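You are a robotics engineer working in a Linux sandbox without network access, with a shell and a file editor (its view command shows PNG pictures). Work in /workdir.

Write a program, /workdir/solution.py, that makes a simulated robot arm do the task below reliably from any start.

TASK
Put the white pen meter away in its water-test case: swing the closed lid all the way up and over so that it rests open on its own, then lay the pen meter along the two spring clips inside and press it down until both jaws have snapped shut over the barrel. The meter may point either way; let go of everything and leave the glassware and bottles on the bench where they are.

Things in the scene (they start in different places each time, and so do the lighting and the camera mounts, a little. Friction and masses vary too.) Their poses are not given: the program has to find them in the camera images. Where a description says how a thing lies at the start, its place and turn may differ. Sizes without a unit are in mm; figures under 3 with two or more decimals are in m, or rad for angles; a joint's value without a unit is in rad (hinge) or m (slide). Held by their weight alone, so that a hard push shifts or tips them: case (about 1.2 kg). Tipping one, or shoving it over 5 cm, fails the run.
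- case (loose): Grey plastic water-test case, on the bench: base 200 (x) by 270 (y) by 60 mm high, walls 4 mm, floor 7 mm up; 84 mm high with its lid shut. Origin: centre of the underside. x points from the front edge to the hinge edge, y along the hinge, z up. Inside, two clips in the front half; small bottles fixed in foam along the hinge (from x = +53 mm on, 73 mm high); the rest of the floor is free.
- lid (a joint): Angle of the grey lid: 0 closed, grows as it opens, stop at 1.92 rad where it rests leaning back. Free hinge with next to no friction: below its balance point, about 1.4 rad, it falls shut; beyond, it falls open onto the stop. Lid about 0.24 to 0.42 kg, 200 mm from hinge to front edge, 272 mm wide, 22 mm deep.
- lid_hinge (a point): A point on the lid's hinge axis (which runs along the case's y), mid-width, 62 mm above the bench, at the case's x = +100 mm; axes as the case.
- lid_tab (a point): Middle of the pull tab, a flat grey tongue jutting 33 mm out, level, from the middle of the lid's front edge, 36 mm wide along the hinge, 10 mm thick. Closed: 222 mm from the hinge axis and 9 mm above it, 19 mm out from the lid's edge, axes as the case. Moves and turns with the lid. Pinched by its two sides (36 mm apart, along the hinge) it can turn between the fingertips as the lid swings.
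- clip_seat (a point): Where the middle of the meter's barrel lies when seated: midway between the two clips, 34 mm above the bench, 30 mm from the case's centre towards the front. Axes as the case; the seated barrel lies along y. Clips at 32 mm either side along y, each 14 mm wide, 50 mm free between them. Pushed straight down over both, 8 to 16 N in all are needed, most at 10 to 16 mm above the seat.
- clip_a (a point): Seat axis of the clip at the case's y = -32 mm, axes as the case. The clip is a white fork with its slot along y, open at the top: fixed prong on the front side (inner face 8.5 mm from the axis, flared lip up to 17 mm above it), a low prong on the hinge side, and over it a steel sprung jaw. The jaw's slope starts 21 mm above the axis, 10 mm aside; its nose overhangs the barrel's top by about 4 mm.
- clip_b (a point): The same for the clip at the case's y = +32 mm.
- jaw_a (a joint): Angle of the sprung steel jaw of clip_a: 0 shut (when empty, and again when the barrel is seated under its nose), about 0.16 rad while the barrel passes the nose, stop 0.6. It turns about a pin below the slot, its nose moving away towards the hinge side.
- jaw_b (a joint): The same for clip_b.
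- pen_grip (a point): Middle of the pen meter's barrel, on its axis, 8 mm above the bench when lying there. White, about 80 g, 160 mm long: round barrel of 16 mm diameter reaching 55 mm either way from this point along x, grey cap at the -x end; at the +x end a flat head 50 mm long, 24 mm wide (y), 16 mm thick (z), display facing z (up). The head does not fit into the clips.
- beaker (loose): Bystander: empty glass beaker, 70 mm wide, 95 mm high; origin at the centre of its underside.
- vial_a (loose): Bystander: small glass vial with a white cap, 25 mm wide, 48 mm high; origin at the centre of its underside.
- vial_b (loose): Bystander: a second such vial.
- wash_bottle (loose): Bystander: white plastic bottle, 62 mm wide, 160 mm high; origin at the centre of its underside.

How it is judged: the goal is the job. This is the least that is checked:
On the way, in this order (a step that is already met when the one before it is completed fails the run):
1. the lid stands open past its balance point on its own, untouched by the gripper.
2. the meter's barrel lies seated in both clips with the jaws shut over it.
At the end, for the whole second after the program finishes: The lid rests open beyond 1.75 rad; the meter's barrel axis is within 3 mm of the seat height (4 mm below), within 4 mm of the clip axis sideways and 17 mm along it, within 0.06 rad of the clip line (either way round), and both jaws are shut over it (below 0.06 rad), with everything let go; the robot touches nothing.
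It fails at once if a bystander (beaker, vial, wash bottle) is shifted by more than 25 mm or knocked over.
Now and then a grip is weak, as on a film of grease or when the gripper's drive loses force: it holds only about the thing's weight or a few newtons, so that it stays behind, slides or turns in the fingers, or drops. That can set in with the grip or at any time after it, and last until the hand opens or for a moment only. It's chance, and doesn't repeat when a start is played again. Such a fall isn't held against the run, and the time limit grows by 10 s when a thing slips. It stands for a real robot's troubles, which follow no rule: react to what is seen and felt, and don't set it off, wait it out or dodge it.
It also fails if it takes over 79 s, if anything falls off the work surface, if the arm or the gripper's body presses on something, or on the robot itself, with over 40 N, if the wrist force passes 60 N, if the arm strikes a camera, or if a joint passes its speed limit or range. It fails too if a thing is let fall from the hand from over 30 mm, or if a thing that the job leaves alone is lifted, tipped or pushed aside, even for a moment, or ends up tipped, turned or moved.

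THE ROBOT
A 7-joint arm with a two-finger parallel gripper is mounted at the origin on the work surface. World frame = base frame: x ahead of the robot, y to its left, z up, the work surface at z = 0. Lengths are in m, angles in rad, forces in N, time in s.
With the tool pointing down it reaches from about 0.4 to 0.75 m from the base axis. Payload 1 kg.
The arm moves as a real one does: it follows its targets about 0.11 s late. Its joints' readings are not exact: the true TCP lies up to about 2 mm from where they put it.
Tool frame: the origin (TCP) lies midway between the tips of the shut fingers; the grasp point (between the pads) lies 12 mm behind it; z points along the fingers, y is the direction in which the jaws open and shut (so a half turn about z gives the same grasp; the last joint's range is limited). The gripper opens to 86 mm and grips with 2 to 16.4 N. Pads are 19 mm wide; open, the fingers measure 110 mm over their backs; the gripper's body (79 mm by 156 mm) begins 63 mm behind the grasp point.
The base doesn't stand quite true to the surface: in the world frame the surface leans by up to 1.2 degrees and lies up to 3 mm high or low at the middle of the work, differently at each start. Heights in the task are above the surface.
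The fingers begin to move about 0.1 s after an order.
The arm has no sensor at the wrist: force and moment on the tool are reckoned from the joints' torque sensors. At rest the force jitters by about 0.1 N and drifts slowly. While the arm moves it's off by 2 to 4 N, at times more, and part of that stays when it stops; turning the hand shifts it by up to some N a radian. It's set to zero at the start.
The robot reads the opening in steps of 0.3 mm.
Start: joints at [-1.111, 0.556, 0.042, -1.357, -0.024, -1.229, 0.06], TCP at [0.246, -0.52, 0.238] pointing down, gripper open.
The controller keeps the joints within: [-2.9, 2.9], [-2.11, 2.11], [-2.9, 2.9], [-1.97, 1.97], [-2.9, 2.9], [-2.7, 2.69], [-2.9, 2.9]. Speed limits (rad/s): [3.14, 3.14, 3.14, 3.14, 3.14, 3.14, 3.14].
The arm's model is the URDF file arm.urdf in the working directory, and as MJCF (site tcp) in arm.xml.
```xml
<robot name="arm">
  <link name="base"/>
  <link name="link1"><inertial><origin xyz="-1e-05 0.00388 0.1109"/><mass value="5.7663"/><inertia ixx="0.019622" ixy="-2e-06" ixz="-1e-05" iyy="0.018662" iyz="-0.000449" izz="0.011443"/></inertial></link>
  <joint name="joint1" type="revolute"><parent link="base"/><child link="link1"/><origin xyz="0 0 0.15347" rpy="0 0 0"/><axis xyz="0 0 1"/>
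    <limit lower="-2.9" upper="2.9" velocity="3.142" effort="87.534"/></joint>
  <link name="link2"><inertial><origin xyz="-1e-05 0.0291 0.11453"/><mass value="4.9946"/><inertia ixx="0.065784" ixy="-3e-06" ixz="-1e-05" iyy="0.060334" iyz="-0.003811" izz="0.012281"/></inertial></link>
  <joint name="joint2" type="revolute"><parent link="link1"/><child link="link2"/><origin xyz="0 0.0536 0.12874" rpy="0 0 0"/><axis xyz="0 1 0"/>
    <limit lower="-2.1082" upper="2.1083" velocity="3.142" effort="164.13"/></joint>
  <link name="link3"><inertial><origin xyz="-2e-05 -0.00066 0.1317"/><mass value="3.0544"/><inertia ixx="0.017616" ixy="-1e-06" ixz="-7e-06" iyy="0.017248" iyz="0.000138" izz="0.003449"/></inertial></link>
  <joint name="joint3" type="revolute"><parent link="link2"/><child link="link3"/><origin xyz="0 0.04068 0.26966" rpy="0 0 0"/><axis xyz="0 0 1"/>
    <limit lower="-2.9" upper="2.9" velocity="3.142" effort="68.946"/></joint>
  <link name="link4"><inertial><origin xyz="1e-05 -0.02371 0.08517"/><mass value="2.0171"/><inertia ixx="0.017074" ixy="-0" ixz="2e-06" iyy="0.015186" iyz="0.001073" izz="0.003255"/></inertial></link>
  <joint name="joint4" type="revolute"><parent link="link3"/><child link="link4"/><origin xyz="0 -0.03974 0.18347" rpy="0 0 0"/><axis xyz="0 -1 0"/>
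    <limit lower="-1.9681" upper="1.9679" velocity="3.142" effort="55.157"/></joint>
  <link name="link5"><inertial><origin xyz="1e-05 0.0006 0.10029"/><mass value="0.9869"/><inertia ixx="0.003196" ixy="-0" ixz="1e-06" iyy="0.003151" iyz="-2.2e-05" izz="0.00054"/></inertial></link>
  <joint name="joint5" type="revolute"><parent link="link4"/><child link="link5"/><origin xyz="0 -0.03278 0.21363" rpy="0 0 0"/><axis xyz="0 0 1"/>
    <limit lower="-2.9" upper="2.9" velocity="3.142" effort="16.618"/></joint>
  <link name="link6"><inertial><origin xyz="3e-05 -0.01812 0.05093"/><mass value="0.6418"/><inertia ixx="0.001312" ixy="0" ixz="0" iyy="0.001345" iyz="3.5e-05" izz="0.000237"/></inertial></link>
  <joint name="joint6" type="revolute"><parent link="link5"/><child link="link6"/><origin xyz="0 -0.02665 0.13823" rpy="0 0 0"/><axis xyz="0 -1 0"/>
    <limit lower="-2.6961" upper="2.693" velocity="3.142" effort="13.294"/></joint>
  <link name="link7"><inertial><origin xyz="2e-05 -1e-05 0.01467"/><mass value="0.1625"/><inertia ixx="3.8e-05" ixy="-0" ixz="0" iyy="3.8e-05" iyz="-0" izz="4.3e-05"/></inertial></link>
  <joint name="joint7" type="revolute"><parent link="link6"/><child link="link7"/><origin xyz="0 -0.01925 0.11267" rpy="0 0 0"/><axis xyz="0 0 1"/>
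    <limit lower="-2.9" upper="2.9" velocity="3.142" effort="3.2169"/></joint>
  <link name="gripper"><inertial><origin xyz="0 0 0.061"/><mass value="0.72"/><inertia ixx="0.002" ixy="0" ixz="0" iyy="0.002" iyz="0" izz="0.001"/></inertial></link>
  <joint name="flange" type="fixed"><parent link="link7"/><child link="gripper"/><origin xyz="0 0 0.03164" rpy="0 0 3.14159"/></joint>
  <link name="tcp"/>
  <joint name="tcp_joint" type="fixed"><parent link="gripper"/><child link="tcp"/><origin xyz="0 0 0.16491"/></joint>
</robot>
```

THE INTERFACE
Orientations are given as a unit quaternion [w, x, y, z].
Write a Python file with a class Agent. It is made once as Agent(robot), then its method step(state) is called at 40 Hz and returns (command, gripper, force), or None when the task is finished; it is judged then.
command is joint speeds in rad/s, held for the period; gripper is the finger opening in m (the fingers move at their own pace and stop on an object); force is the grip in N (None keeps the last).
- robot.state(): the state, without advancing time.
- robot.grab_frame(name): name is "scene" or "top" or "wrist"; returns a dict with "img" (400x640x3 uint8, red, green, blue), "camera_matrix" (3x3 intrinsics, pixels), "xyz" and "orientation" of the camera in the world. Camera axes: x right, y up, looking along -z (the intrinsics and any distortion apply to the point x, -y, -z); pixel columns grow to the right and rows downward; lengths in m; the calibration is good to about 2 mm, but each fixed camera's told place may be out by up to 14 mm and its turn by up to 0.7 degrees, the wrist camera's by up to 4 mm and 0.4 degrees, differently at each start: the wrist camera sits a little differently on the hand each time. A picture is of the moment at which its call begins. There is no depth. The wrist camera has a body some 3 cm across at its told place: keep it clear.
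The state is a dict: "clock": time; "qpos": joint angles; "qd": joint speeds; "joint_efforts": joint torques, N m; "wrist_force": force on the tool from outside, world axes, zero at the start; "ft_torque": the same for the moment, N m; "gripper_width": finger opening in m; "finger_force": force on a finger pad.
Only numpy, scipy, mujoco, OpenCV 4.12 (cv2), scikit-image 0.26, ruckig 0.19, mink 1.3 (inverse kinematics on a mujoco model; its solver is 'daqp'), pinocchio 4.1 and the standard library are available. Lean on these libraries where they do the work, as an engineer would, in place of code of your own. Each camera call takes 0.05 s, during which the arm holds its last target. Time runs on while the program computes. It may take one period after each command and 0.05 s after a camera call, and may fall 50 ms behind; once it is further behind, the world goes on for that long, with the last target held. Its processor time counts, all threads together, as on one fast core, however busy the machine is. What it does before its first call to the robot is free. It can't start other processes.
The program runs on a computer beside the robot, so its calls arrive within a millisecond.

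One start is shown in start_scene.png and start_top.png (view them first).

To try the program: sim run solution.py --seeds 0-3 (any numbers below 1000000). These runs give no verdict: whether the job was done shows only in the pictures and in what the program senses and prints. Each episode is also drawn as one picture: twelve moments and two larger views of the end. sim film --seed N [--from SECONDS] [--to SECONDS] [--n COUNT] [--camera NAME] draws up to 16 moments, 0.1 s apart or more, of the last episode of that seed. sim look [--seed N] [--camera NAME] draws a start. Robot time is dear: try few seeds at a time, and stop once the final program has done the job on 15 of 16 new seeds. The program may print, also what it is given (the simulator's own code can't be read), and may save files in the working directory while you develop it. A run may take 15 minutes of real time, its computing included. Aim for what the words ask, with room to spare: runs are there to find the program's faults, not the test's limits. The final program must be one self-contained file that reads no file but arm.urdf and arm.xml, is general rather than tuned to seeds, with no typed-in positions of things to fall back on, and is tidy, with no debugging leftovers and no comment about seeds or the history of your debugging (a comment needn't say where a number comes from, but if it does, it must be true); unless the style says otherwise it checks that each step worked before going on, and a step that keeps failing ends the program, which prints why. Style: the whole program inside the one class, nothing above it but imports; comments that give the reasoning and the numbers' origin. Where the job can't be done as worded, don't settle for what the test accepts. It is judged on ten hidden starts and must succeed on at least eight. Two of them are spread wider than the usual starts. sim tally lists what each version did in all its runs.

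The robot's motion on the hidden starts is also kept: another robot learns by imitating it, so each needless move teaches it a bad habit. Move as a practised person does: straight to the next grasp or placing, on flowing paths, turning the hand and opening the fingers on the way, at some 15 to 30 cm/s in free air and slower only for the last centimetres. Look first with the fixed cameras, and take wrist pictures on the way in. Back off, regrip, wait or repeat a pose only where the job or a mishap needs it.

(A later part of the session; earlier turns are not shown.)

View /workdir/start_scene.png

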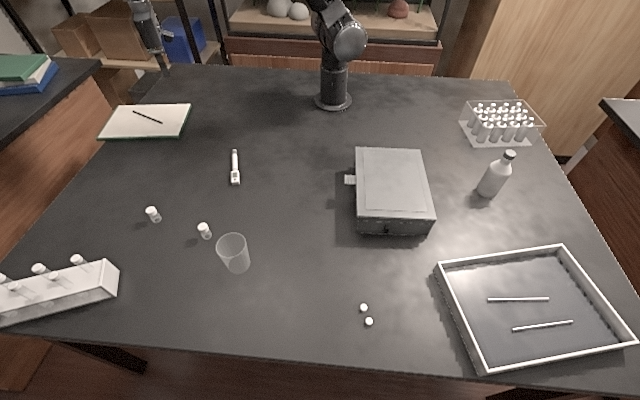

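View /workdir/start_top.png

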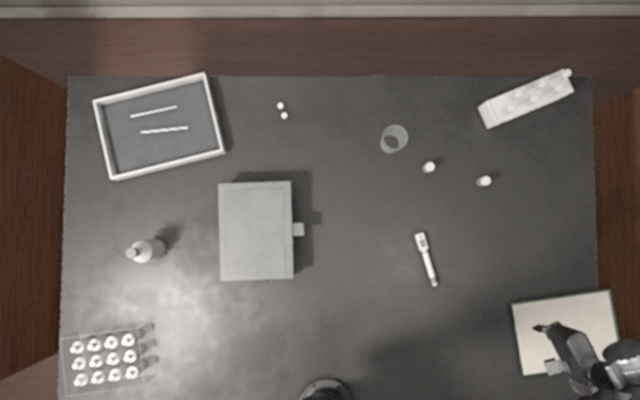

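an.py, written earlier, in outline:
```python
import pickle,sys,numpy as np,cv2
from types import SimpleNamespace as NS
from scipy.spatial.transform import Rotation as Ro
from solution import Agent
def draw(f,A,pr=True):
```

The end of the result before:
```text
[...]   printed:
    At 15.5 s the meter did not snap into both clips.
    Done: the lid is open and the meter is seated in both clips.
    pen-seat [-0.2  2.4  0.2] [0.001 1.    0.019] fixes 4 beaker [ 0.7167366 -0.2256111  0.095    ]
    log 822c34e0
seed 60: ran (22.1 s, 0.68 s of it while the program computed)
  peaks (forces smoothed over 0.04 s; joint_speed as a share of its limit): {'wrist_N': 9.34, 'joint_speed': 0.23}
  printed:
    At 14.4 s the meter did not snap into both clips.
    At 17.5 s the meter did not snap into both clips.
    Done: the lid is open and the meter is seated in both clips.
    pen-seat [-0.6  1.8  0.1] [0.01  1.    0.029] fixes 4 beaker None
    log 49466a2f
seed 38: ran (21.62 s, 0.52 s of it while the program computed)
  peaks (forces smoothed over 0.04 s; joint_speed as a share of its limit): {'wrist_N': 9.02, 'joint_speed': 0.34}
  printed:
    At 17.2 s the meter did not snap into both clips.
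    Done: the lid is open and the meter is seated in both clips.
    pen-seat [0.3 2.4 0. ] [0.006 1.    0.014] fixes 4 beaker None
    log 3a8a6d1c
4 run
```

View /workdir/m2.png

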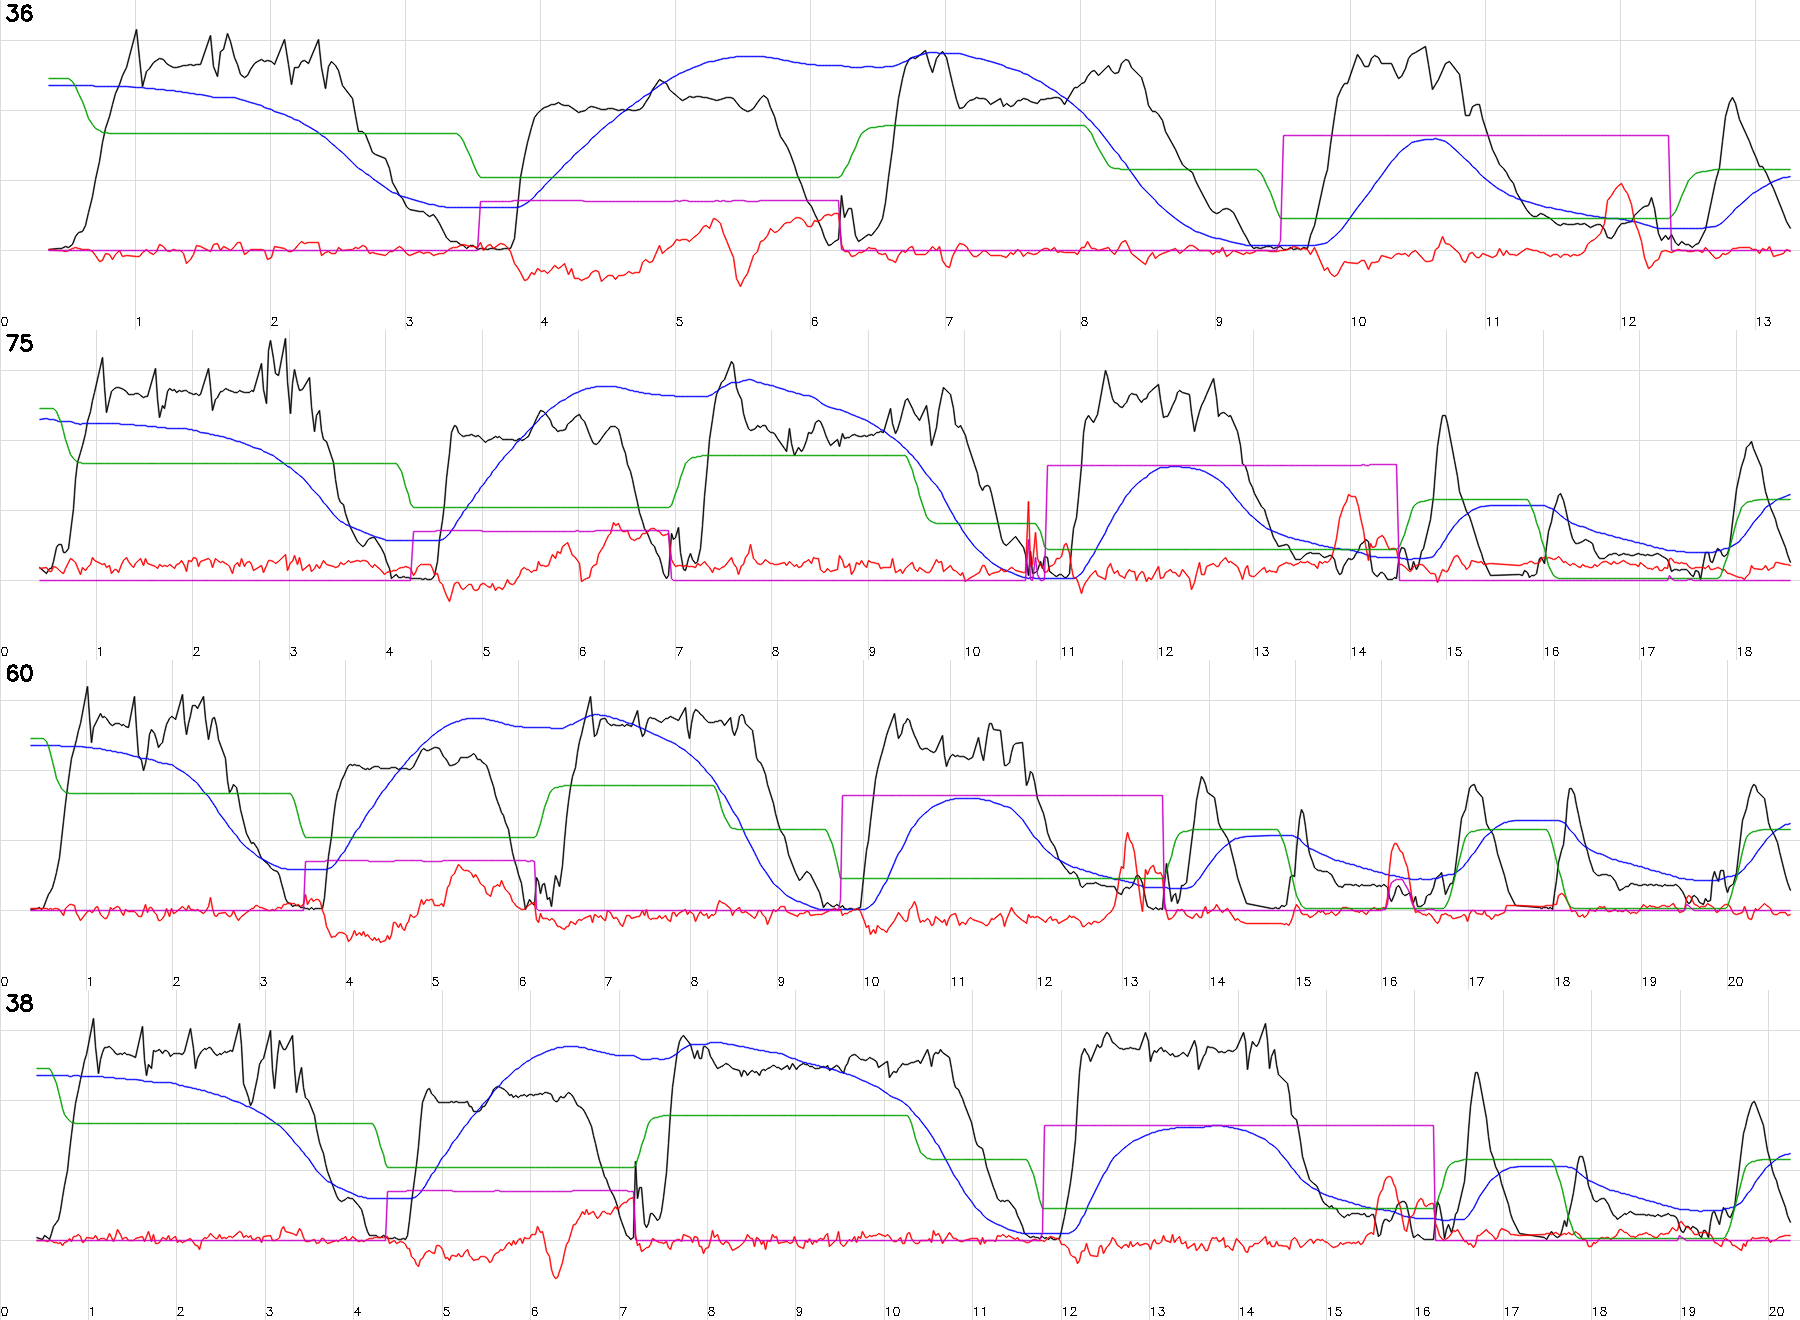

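```bash
cd /workdir; python an.py 75 f 13 15.6 | cut -c1-250;python an.py 38 f 14.7 17.3 | cut -c1-250; python an.py 60 f 11.8 17.6 | cut -c1-250; python an.py 60 l 12.6 13.7 2; python an.py 38 l 15.7 16.4 2; python - <<'E'
from an import *
A=Agent(None);im=[]
for s,ts in ((75,(13.2,14.7,15.5)),(38,(15,16.4,17.2)),(60,(12.2,13.6,14.3,14.4,17,17.5))):
    F=pickle.load(open(f'data/s{s}.pkl','rb'))[1]
    for t in ts:
        f=min(F,key=lambda f:abs(f['st']['clock']-t));f['fits']=[x[:-1]+(x[-1]*0+1,) for x in f['fits'] if x[0]=='pen'][-1:];im.append(cv2.resize(draw(f,A)[0][70:400,245:375],None,fx=2.4,fy=2.4,interpolation=cv2.INTER_CUBIC))
cv2.imwrite('m.png',np.vstack([np.hstack(im[:6]),np.hstack(im[6:])]))
E
```

View /workdir/m.png

```text
26 13.01 wrist z87 m[  84.5    6.3 -145.5] | pen ok 6/14,6/6,6/6 [659.8 110.   89.1] [ 5.1 -0.1  0.6] | case ok 8/8,24/24 [659.6 142.5  -1.8] [94.9 -0.6 -0.1]
27 13.26 wrist z66 m[  84.5    6.3 -145.5] | pen ok 8/14,6/6,6/6 [660.  111.5  67.9] [ 4.8 -0.1  0.6] | case ok 9/9,24/24 [659.7 142.5  -1.7] [94.9 -0.6 -0.1]
28 14.76 wrist z30 m[  84.5    6.3 -145.5] | pad ok 16/18 | pen NO 18/26,0/6,4/6 [660.8 112.2  31.9] [ 4.9 -0.1  0. ] | case ok 9/10,23/23 [659.8 142.6  -1.8] [94.9 -0.5 -0. ]
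29 15.01 wrist z64 m[  84.5    6.3 -145.5] | pad ok 17/18 | pen NO 10/26,2/6,6/6 [660.8 112.2  31.9] [ 4.9 -0.1  0. ] | case ok 11/12,29/29 [659.8 142.6  -1.9] [94.8 -0.5  0. ]
30 15.26 wrist z99 m[  84.5    6.3 -145.5] | pad ok 16/18 | pen NO 16/26,2/6,6/6 [660.8 112.2  31.9] [ 4.9 -0.1  0. ] | case ok 12/12,32/32 [659.7 142.5  -1.8] [94.9 -0.5  0.1]
31 15.41 wrist z106 m[  84.5    6.3 -145.5] | pad ok 17/18 | pen NO 15/26,0/6,6/6 [660.8 112.2  31.9] [ 4.9 -0.1  0. ] | case ok 12/12,32/32 [659.7 142.5  -1.9] [94.9 -0.5  0.1]
32 15.46 wrist z106 m[  84.5    6.4 -145.5] | pad ok 17/18 | pen ok 17/26,6/6,6/6 [660.7 111.1  34.8] [ 4.4  5.5 -0. ]
28 14.73 wrist z85 m[  83.3    3.1 -143.9] | pen ok 7/15,6/6,6/6 [666.6 115.8  89.1] [ 2.7 -0.5 -0.1] | case ok 8/8,25/25 [668.4 146.7  -0.3] [92.5  0.3 -0.7]
29 16.48 wrist z29 m[  83.4    3.2 -143.9] | pad ok 14/18 | pen NO 12/26,0/6,0/6 [667.7 116.8  33.8] [ 2.5 -0.7  0. ] | case ok 10/11,23/23 [668.7 146.8  -0.2] [92.4  0.4 -0.6]
30 16.73 wrist z62 m[  83.3    3.2 -144. ] | pad ok 14/18 | pen NO 13/26,2/6,4/6 [667.7 116.8  33.8] [ 2.5 -0.7  0. ] | case ok 11/12,29/29 [668.7 146.8  -0.2] [92.4  0.5 -0.6]
31 16.98 wrist z97 m[  83.3    3.2 -144. ] | pad ok 16/18 | pen NO 15/26,2/6,2/6 [667.7 116.8  33.8] [ 2.5 -0.7  0. ] | case ok 12/12,32/32 [668.7 146.8  -0.3] [92.4  0.5 -0.6]
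32 17.13 wrist z105 m[  83.4    3.2 -144. ] | pad ok 16/18 | pen NO 16/26,0/6,4/6 [667.7 116.8  33.8] [ 2.5 -0.7  0. ] | case ok 12/12,32/32 [668.7 146.8  -0.3] [92.4  0.5 -0.6]
33 17.18 wrist z105 m[  83.4    3.2 -144. ] | pad ok 16/18 | pen ok 16/26,6/6,6/6 [667.6 117.   36.9] [2.4 5.3 0. ]
23 12.01 wrist z100 m[  79.     2.  -145.6] | pen ok 9/15,6/6,6/6 [488.2 -42.6 105.2] [20.7 -0.8  0.1] | case ok 7/8,15/24 [479.6 -14.4   1. ] [110.7  -0.1  -0.8]
24 12.26 wrist z72 m[  79.1    1.8 -145.6] | pen NO 5/15,6/6,6/6 [487.7 -43.9  76.7] [20.8 -0.9  0.1] | case ok 8/8,18/24 [480.  -15.5   0.5] [110.1  -0.1  -1.1]
25 13.73 wrist z31 m[  79.3    1.7 -145.6] | pad ok 16/18 | pen NO 7/26,0/6,0/6 [488.1 -44.5  34.3] [20.1 -1.1  0. ] | case ok 10/11,22/22 [480.8 -14.8  -0. ] [109.1  -0.1  -1.1]
26 13.98 wrist z63 m[  79.3    1.7 -145.6] | pad ok 13/18 | pen NO 9/26,0/6,0/6 [488.1 -44.5  34.3] [20.1 -1.1  0. ] | case ok 10/12,29/29 [481.  -14.8   0.2] [109.   -0.2  -1. ]
27 14.23 wrist z96 m[  79.2    1.8 -145.6] | pad ok 17/18 | pen NO 8/26,0/6,0/6 [488.1 -44.5  34.3] [20.1 -1.1  0. ] | case ok 10/12,32/32 [481.2 -14.7   0.3] [109.   -0.2  -0.9]
28 14.38 wrist z105 m[  79.2    2.  -145.6] | pad ok 15/18 | pen NO 9/26,0/6,0/6 [488.1 -44.5  34.3] [20.1 -1.1  0. ] | case ok 12/12,32/32 [481.2 -14.7   0.2] [108.9  -0.2  -0.8]
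29 14.43 wrist z105 m[  79.2    2.  -145.6] | pad ok 15/18 | pen ok 16/26,6/6,6/6 [489.2 -45.8  43.8] [20.8 14.9  0.1]
30 16.84 wrist z52 m[  79.2    2.  -145.6] | pen NO 4/21,0/6,2/6 [488.7 -43.9  34.1] [18.9 -0.8  0. ] | case ok 9/10,26/26 [481.4 -14.6   0.2] [108.8  -0.2  -0.8]
31 17.09 wrist z87 m[  79.2    2.  -145.7] | pad ok 15/18 | pen NO 12/26,0/6,2/6 [488.7 -43.9  34.1] [18.9 -0.8  0. ] | case ok 11/12,32/32 [481.5 -14.5   0.2] [108.8  -0.1  -0.8]
32 17.34 wrist z120 m[  79.2    2.  -145.7] | pad ok 17/18 | pen NO 9/26,2/6,2/6 [488.7 -43.9  34.1] [18.9 -0.8  0. ] | case ok 11/12,32/32 [481.6 -14.5   0.2] [108.7  -0.1  -0.7]
33 17.49 wrist z127 m[  79.2    2.1 -145.7] | pad ok 16/18 | pen NO 9/26,2/6,2/6 [488.7 -43.9  34.1] [18.9 -0.8  0. ] | case ok 11/12,32/32 [481.6 -14.5   0.2] [108.7  -0.1  -0.8]
34 17.54 wrist z127 m[  79.1    2.  -145.7] | pad ok 16/18 | pen ok 17/26,6/6,6/6 [489.7 -44.6  36.9] [18.6  5.7 -0. ]
12.61 [498.8 -40.6  54.6] err [-0.6  0.1 -0.6] F [ 0.4  5.1 -1.9] w 15.6 ff 16.4
12.66 [498.7 -40.5  52.7] err [-0.4 -0.1 -0.5] F [ 0.2  5.5 -1.7] w 15.6 ff 16.4
12.71 [498.5 -40.5  50.8] err [-0.2 -0.2 -0.3] F [ 0.7  4.9 -1.8] w 15.6 ff 16.4
12.76 [498.5 -40.6  49. ] err [-0.2 -0.2 -0.2] F [ 0.5  4.9 -1.6] w 15.6 ff 16.4
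12.81 [498.6 -40.8  47.2] err [-0.3 -0.  -0.2] F [-0.2  4.4 -0.8] w 15.6 ff 16.4
12.86 [499.1 -41.4  45.8] err [-0.8  0.6 -0.5] F [ 0.4  4.4 -0.4] w 15.6 ff 16.4
12.91 [499.4 -42.1  44.3] err [-1.2  1.3 -0.8] F [0.6 3.8 0.6] w 15.6 ff 16.4
12.96 [499.7 -42.5  43. ] err [-1.4  1.7 -1.2] F [0.1 5.  5. ] w 15.6 ff 16.4
13.01 [500.  -42.5  41.8] err [-1.7  1.7 -1.8] F [-0.2  4.5  5.9] w 15.6 ff 16.4
13.06 [500.1 -42.1  40.4] err [-1.8  1.3 -2.1] F [-0.2  5.8 11.1] w 15.6 ff 16.4
13.11 [500.2 -41.5  38.9] err [-1.9  0.7 -2.4] F [-0.5  5.6  9.3] w 15.6 ff 16.4
13.16 [500.3 -41.2  36.8] err [-2.   0.4 -2. ] F [0.6 5.7 5.9] w 15.6 ff 16.4
13.21 [500.3 -41.1  34.3] err [-2.   0.3 -1.3] F [2.  5.6 1.5] w 15.6 ff 16.4
13.26 [500.  -40.9  32.5] err [-1.7  0.1 -0.7] F [2.  6.6 5.7] w 15.6 ff 16.4
13.31 [499.9 -40.9  32.3] err [-1.7  0.1 -1.3] F [1.5 6.5 5.8] w 15.6 ff 16.4
13.36 [499.9 -40.9  32.2] err [-1.6  0.1 -2. ] F [1.3 6.7 6.3] w 15.6 ff 16.4
13.41 [499.9 -40.9  32.3] err [-1.6  0.1 -0.8] F [1.8 6.6 5.1] w 15.6 ff 16.4
13.46 [500.  -40.9  32.3] err [-1.7  0.1 -0.9] F [2.1 6.5 4.8] w 15.6 ff 16.4
13.51 [498.5 -40.5  31.6] err [-0.2 -0.3 -0.1] F [ 1.7  6.4 -0.3] w 19.3 ff 0.0
13.56 [496.8 -39.8  30.6] err [ 1.5 -1.   0.9] F [-0.   6.1 -1.2] w 26.8 ff 0.0
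13.61 [497.5 -39.7  30.7] err [ 0.8 -1.1  0.8] F [ 0.8  6.  -0.5] w 34.7 ff 0.0
13.66 [497.6 -40.   31. ] err [ 0.7 -0.8  0.6] F [ 0.8  5.9 -0. ] w 38.2 ff 0.0
15.71 [680.5 116.4  41.7] err [-2.1  0.8 -4.1] F [-0.3  1.3  9.1] w 15.6 ff 16.4
15.76 [680.9 117.   40.3] err [-2.5  0.3 -4.5] F [0.1 1.1 8.1] w 15.6 ff 16.4
15.81 [681.3 117.4  38.2] err [-2.9 -0.1 -4.2] F [1.  0.5 5.9] w 15.6 ff 16.4
15.86 [681.3 117.4  35.5] err [-2.9 -0.1 -3.2] F [1.6 0.  2.9] w 15.6 ff 16.4
15.91 [680.7 117.3  33. ] err [-2.3 -0.  -1.4] F [2.3 0.3 1.2] w 15.6 ff 16.4
15.96 [679.8 117.6  31.6] err [-1.4 -0.3 -0.8] F [1.5 0.8 3.4] w 15.6 ff 16.4
16.01 [679.6 117.5  31.4] err [-1.3 -0.3 -1.3] F [1.1 0.3 4.5] w 15.6 ff 16.4
16.06 [679.6 117.5  31. ] err [-1.2 -0.3 -1.8] F [0.4 1.3 5.9] w 15.6 ff 16.4
16.11 [679.6 117.5  30.9] err [-1.2 -0.2 -2.4] F [0.7 1.  4.9] w 15.6 ff 16.4
16.16 [679.5 117.5  30.9] err [-1.2 -0.2 -0.5] F [0.7 0.7 5. ] w 15.6 ff 16.4
16.21 [679.6 117.5  30.9] err [-1.2 -0.2 -0.6] F [0.6 1.2 5.2] w 15.6 ff 16.4
16.26 [678.4 117.4  30. ] err [-0.  -0.1  0.4] F [-0.2 -0.1  1.7] w 19.3 ff 0.0
16.31 [676.8 117.7  28.3] err [ 1.6 -0.4  2. ] F [-0.2  0.6  0. ] w 26.8 ff 0.0
16.36 [676.6 117.6  28.3] err [ 1.8 -0.3  2.1] F [-0.2  0.4  0.2] w 34.7 ff 0.0
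```

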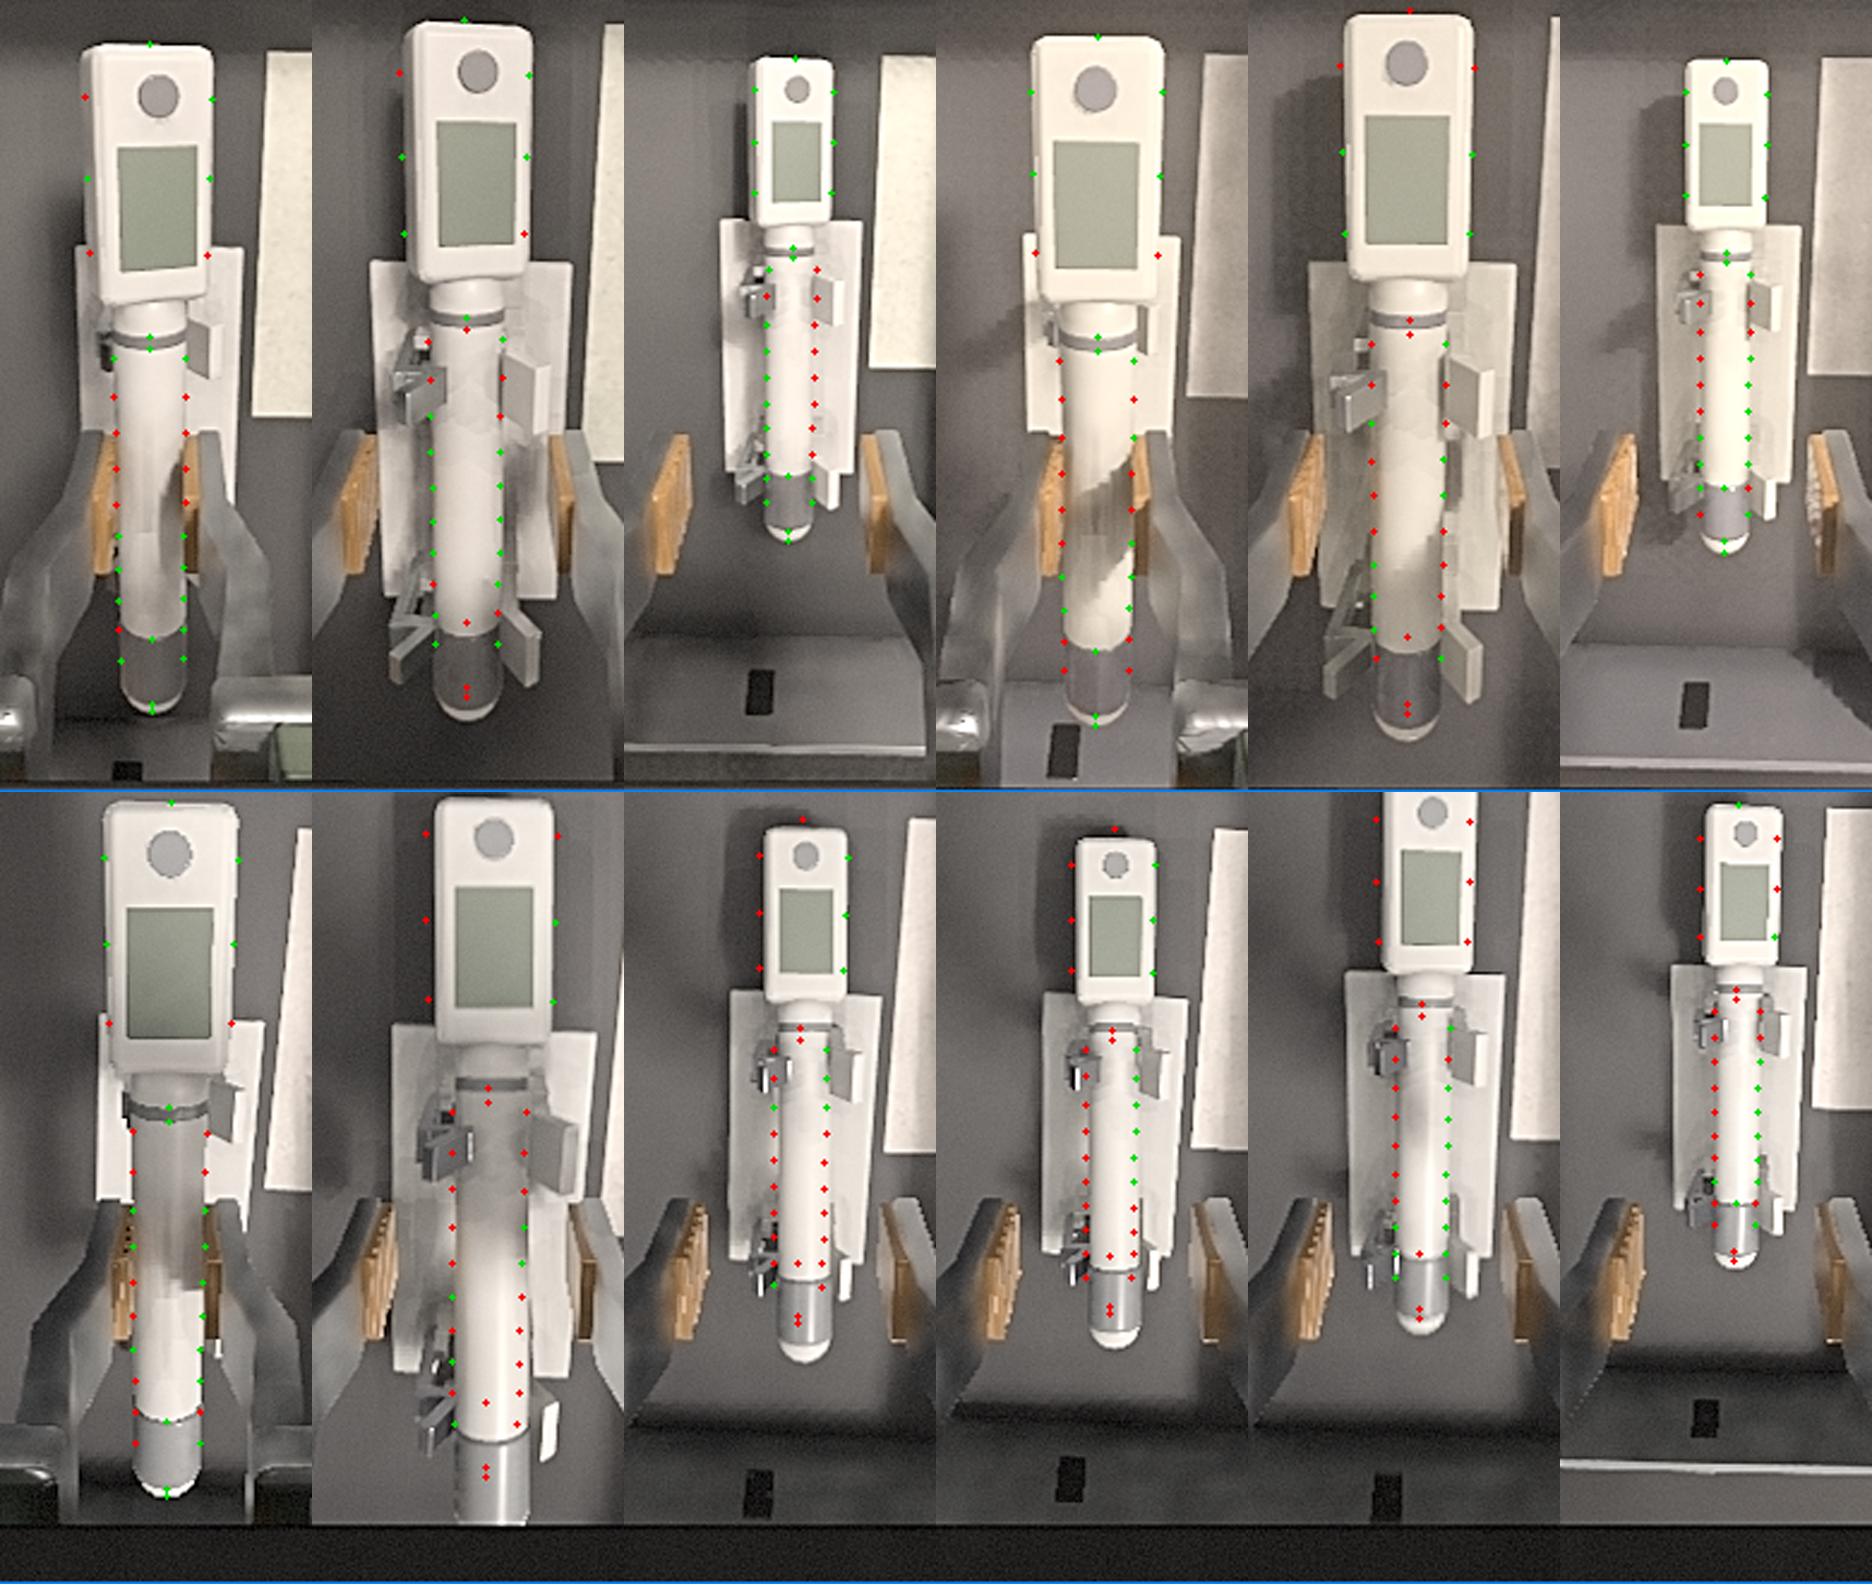

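```bash
cd /workdir; python an.py 60 f 0 12.3 2| cut -c1-250; python an.py 60 l 3.4 6.6 5
```

View /workdir/m.png

```text
0 0.00 top z235 m[0. 0. 0.]
1 0.05 scene z235 m[0. 0. 0.]
2 0.36 wrist z235 m[0. 0. 0.] | pad ok 17/18 | pen ok 26/26,6/6,6/6 [ 448.1 -336.9    3.4] [-63.1   0.5  -0. ]
3 0.93 wrist z233 m[  77.9    2.7 -146.2] | pad ok 16/18 | pen ok 8/26,6/6,6/6 [ 450.  -333.9    3.8] [-62.6   1.   -0. ]
4 1.48 wrist z222 m[  78.2    3.4 -146.1] | pad ok 16/18 | case ok 9/11,14/14 [486.4 -24.3   2.6] [107.8   0.1  -0.4] | pen ok 20/26,6/6,6/6 [ 448.8 -332.1    5.5] [-62.6   0.9  -0.1]
5 2.03 wrist z204 m[  78.8    3.1 -145.7] | pad ok 15/18 | case ok 14/15,12/16 [486.  -20.1   2.7] [108.1   0.3  -0.8] | pen ok 14/26,6/6,4/4 [ 447.7 -330.5    6.2] [-62.4   1.1  -0.2]
6 2.28 wrist z180 m[  79.5    2.9 -145.3] | pad ok 16/18 | case ok 8/10,14/16 [484.4 -19.9   1.9] [108.4   0.4  -0.6] | pen ok 13/20,6/6,4/4 [ 446.3 -330.1    6.4] [-62.3   1.2  -0.1]
7 2.53 wrist z140 m[  79.9    2.5 -145.1] | pad ok 18/18 | case ok 10/14,12/15 [484.5 -20.2   0.4] [108.2   0.5  -0.7]
8 2.78 wrist z98 m[  79.4    2.4 -145.4] | pad ok 18/18 | case ok 11/12,14/14 [483.1 -20.5  -1. ] [108.3   0.2  -0.5]
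9 3.03 wrist z73 m[  79.1    1.9 -145.7] | pad ok 17/18 | case ok 8/8,14/14 [482.6 -20.1  -1. ] [108.3  -0.1  -0.4]
10 6.76 wrist z274 m[  79.2    1.8 -145.7] | pad ok 17/18
11 7.31 wrist z266 m[  79.2    1.7 -145.7] | pad ok 17/18 | case NO 12/14,10/24 [481.3 -16.8  -1. ] [109.   -0.1  -0.4]
12 7.86 wrist z234 m[  79.3    1.7 -145.7] | pad ok 16/18 | pen ok 14/14,4/6,0/0 [ 443.7 -334.9    6.7] [-62.1   1.   -0.1] | case ok 7/10,15/21 [480.  -20.8  -0.7] [111.7  -0.   -0.4]
13 8.38 wrist z163 m[  79.2    1.8 -145.8] | pen NO 26/26,4/6,0/6 [ 443.6 -334.9    6.6] [-62.1   1.   -0.1] | pen NO 26/26,0/6,2/6 [ 445.2 -337.5    6.6] [-62.6   1.   -0.1]
14 8.63 wrist z107 m[  79.2    1.8 -145.8] | pad ok 16/18 | pen ok 26/26,4/6,6/6 [ 444.3 -335.9    6.4] [-62.4   0.8   0.1]
15 8.88 wrist z51 m[  78.9    1.8 -146. ] | pad ok 14/18 | pen ok 26/26,6/6,6/6 [ 444.7 -335.2    5.6] [-62.5   0.8   0.2]
16 9.13 wrist z19 m[  79.     1.9 -145.9] | pad ok 16/18 | pen ok 26/26,6/6,6/6 [ 444.6 -334.7    5.5] [-62.5   0.9   0.2]
17 9.38 wrist z5 m[  79.2    1.9 -145.9] | pad ok 18/18 | pen ok 26/26,6/6,6/6 [ 444.6 -334.7    5.8] [-62.5   0.8   0.3]
18 10.28 wrist z47 m[  79.2    1.9 -145.9] | pen ok 13/15,6/6,6/6 [ 440. -331.   53.] [-62.4   1.6  -0.3]
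19 10.83 wrist z150 m[  79.     1.9 -145.6] | pen ok 11/15,6/6,6/6 [ 452.1 -263.8  155.2] [-41.6   0.4   0. ]
20 11.26 wrist z159 m[  79.     1.9 -145.6] | pen ok 13/15,6/6,6/6 [ 463.8 -177.3  164.9] [-16.1   0.3   0. ] | case NO 7/10,1/24 [480.3 -20.8  -0.7] [111.7  -0.   -0.4] | case ok 10/10,14/24 [478.8 -12.3  -0.5] [111.2  -0.1  -0.5]
21 11.51 wrist z154 m[  79.     1.9 -145.6] | pen ok 12/15,6/6,6/6 [ 471.7 -122.2  159.5] [-1.3  0.1  0.1] | case ok 10/13,12/24 [479.1 -12.2  -0.5] [111.2  -0.2  -0.5]
22 11.76 wrist z140 m[  79.     2.  -145.6] | pen ok 11/15,6/6,4/6 [482.5 -71.4 144.6] [12.8 -0.7 -0. ]
23 12.01 wrist z100 m[  79.     2.  -145.6] | pen ok 9/15,6/6,6/6 [488.2 -42.6 105.2] [20.7 -0.8  0.1] | case ok 7/8,15/24 [479.6 -14.4   1. ] [110.7  -0.1  -0.8]
24 12.26 wrist z72 m[  79.1    1.8 -145.6] | pen NO 5/15,6/6,6/6 [487.7 -43.9  76.7] [20.8 -0.9  0.1] | case ok 8/8,18/24 [480.  -15.5   0.5] [110.1  -0.1  -1.1]
3.41 [ 521.6 -137.5   58.4] err [-0.3 -0.6 -0.4] F [0.8 0.9 0.9] w 54.1 ff 0.0
3.53 [ 521.1 -137.9   58.3] err [ 0.2 -0.2 -0.3] F [0.6 1.  2.2] w 36.0 ff 7.0
3.66 [ 521.1 -137.9   58.3] err [ 0.1 -0.2 -0.3] F [0.9 0.7 1.4] w 36.0 ff 7.0
3.78 [ 520.1 -137.9   58.4] err [1.1 0.1 2.9] F [ 4.4 -0.1 -2.4] w 36.0 ff 7.0
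3.91 [ 513.6 -137.8   70.3] err [7.  1.2 5.3] F [ 1.8  2.1 -3.3] w 36.0 ff 7.0
4.03 [ 512.3 -134.4   93.6] err [6.8 1.9 5.6] F [ 0.8  0.7 -4.5] w 36.0 ff 7.0
4.16 [ 510.2 -128.   118.5] err [6.3 2.6 5.4] F [ 0.4  1.2 -3.3] w 36.0 ff 7.0
4.28 [ 507.4 -119.4  142.2] err [5.8 3.9 5.4] F [ 2.3  1.6 -4. ] w 36.0 ff 7.0
4.41 [ 503.7 -108.2  164.7] err [5.1 5.2 5. ] F [ 1.2  1.6 -4.6] w 36.0 ff 7.0
4.53 [499.5 -94.6 185.6] err [4.3 6.6 4.5] F [ 1.1 -0.4 -3.5] w 36.0 ff 7.0
4.66 [494.5 -78.9 204.8] err [3.5 7.7 3.9] F [ 1.4 -1.1 -2.7] w 36.0 ff 7.0
4.78 [489.  -61.2 221.9] err [2.8 8.6 3.3] F [ 0.8 -2.4 -1. ] w 36.0 ff 7.0
4.91 [482.7 -39.8 237.8] err [2.3 7.4 1.6] F [ 0.9 -3.1  0.9] w 36.0 ff 7.0
5.03 [476.4 -15.3 251.3] err [ 1.5  4.3 -0. ] F [-1.3 -0.7  0.6] w 36.0 ff 7.0
5.16 [470.8  10.4 261.8] err [-0.5  1.3 -1.4] F [-1.4 -2.2  1.8] w 36.0 ff 7.0
5.28 [462.8  34.2 268.8] err [-0.3  0.9 -2. ] F [-2.2 -3.2  6. ] w 36.0 ff 7.0
5.41 [454.2  59.5 272.9] err [ 0.3 -0.4 -2.1] F [-3.9 -0.9  5.7] w 36.0 ff 7.0
5.53 [445.3  85.5 274.1] err [ 1.2 -2.2 -2. ] F [-2.8 -1.3  4.6] w 36.0 ff 7.0
5.66 [436.9 110.2 272.1] err [ 1.7 -3.  -1.9] F [-2.8 -0.2  2.3] w 36.0 ff 7.0
5.78 [430.1 130.2 268.2] err [ 2.  -3.3 -1.8] F [-5.   0.9  3.4] w 36.0 ff 7.0
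5.91 [425.1 144.7 264. ] err [ 2.5 -4.2 -1.3] F [-2.5  2.2  2.1] w 36.0 ff 7.0
6.03 [423.2 152.5 261.4] err [ 1.8 -4.1 -1.3] F [-2.   2.2  0.1] w 36.0 ff 7.0
6.16 [423.5 152.8 261.4] err [ 0.8 -2.  -2.1] F [-1.4  1.8  1. ] w 36.0 ff 7.0
6.28 [426.1 151.  261.1] err [-1.8 -0.2 -1.9] F [ 1.2  0.9 -1.2] w 47.2 ff 0.0
6.41 [425.4 150.4 259.9] err [-1.   0.1 -0.5] F [ 1.2  1.4 -1.4] w 60.7 ff 0.0
6.53 [424.2 145.8 260.7] err [ 2.3 -2.   0.7] F [-0.4  2.3 -2.8] w 62.0 ff 0.0
```

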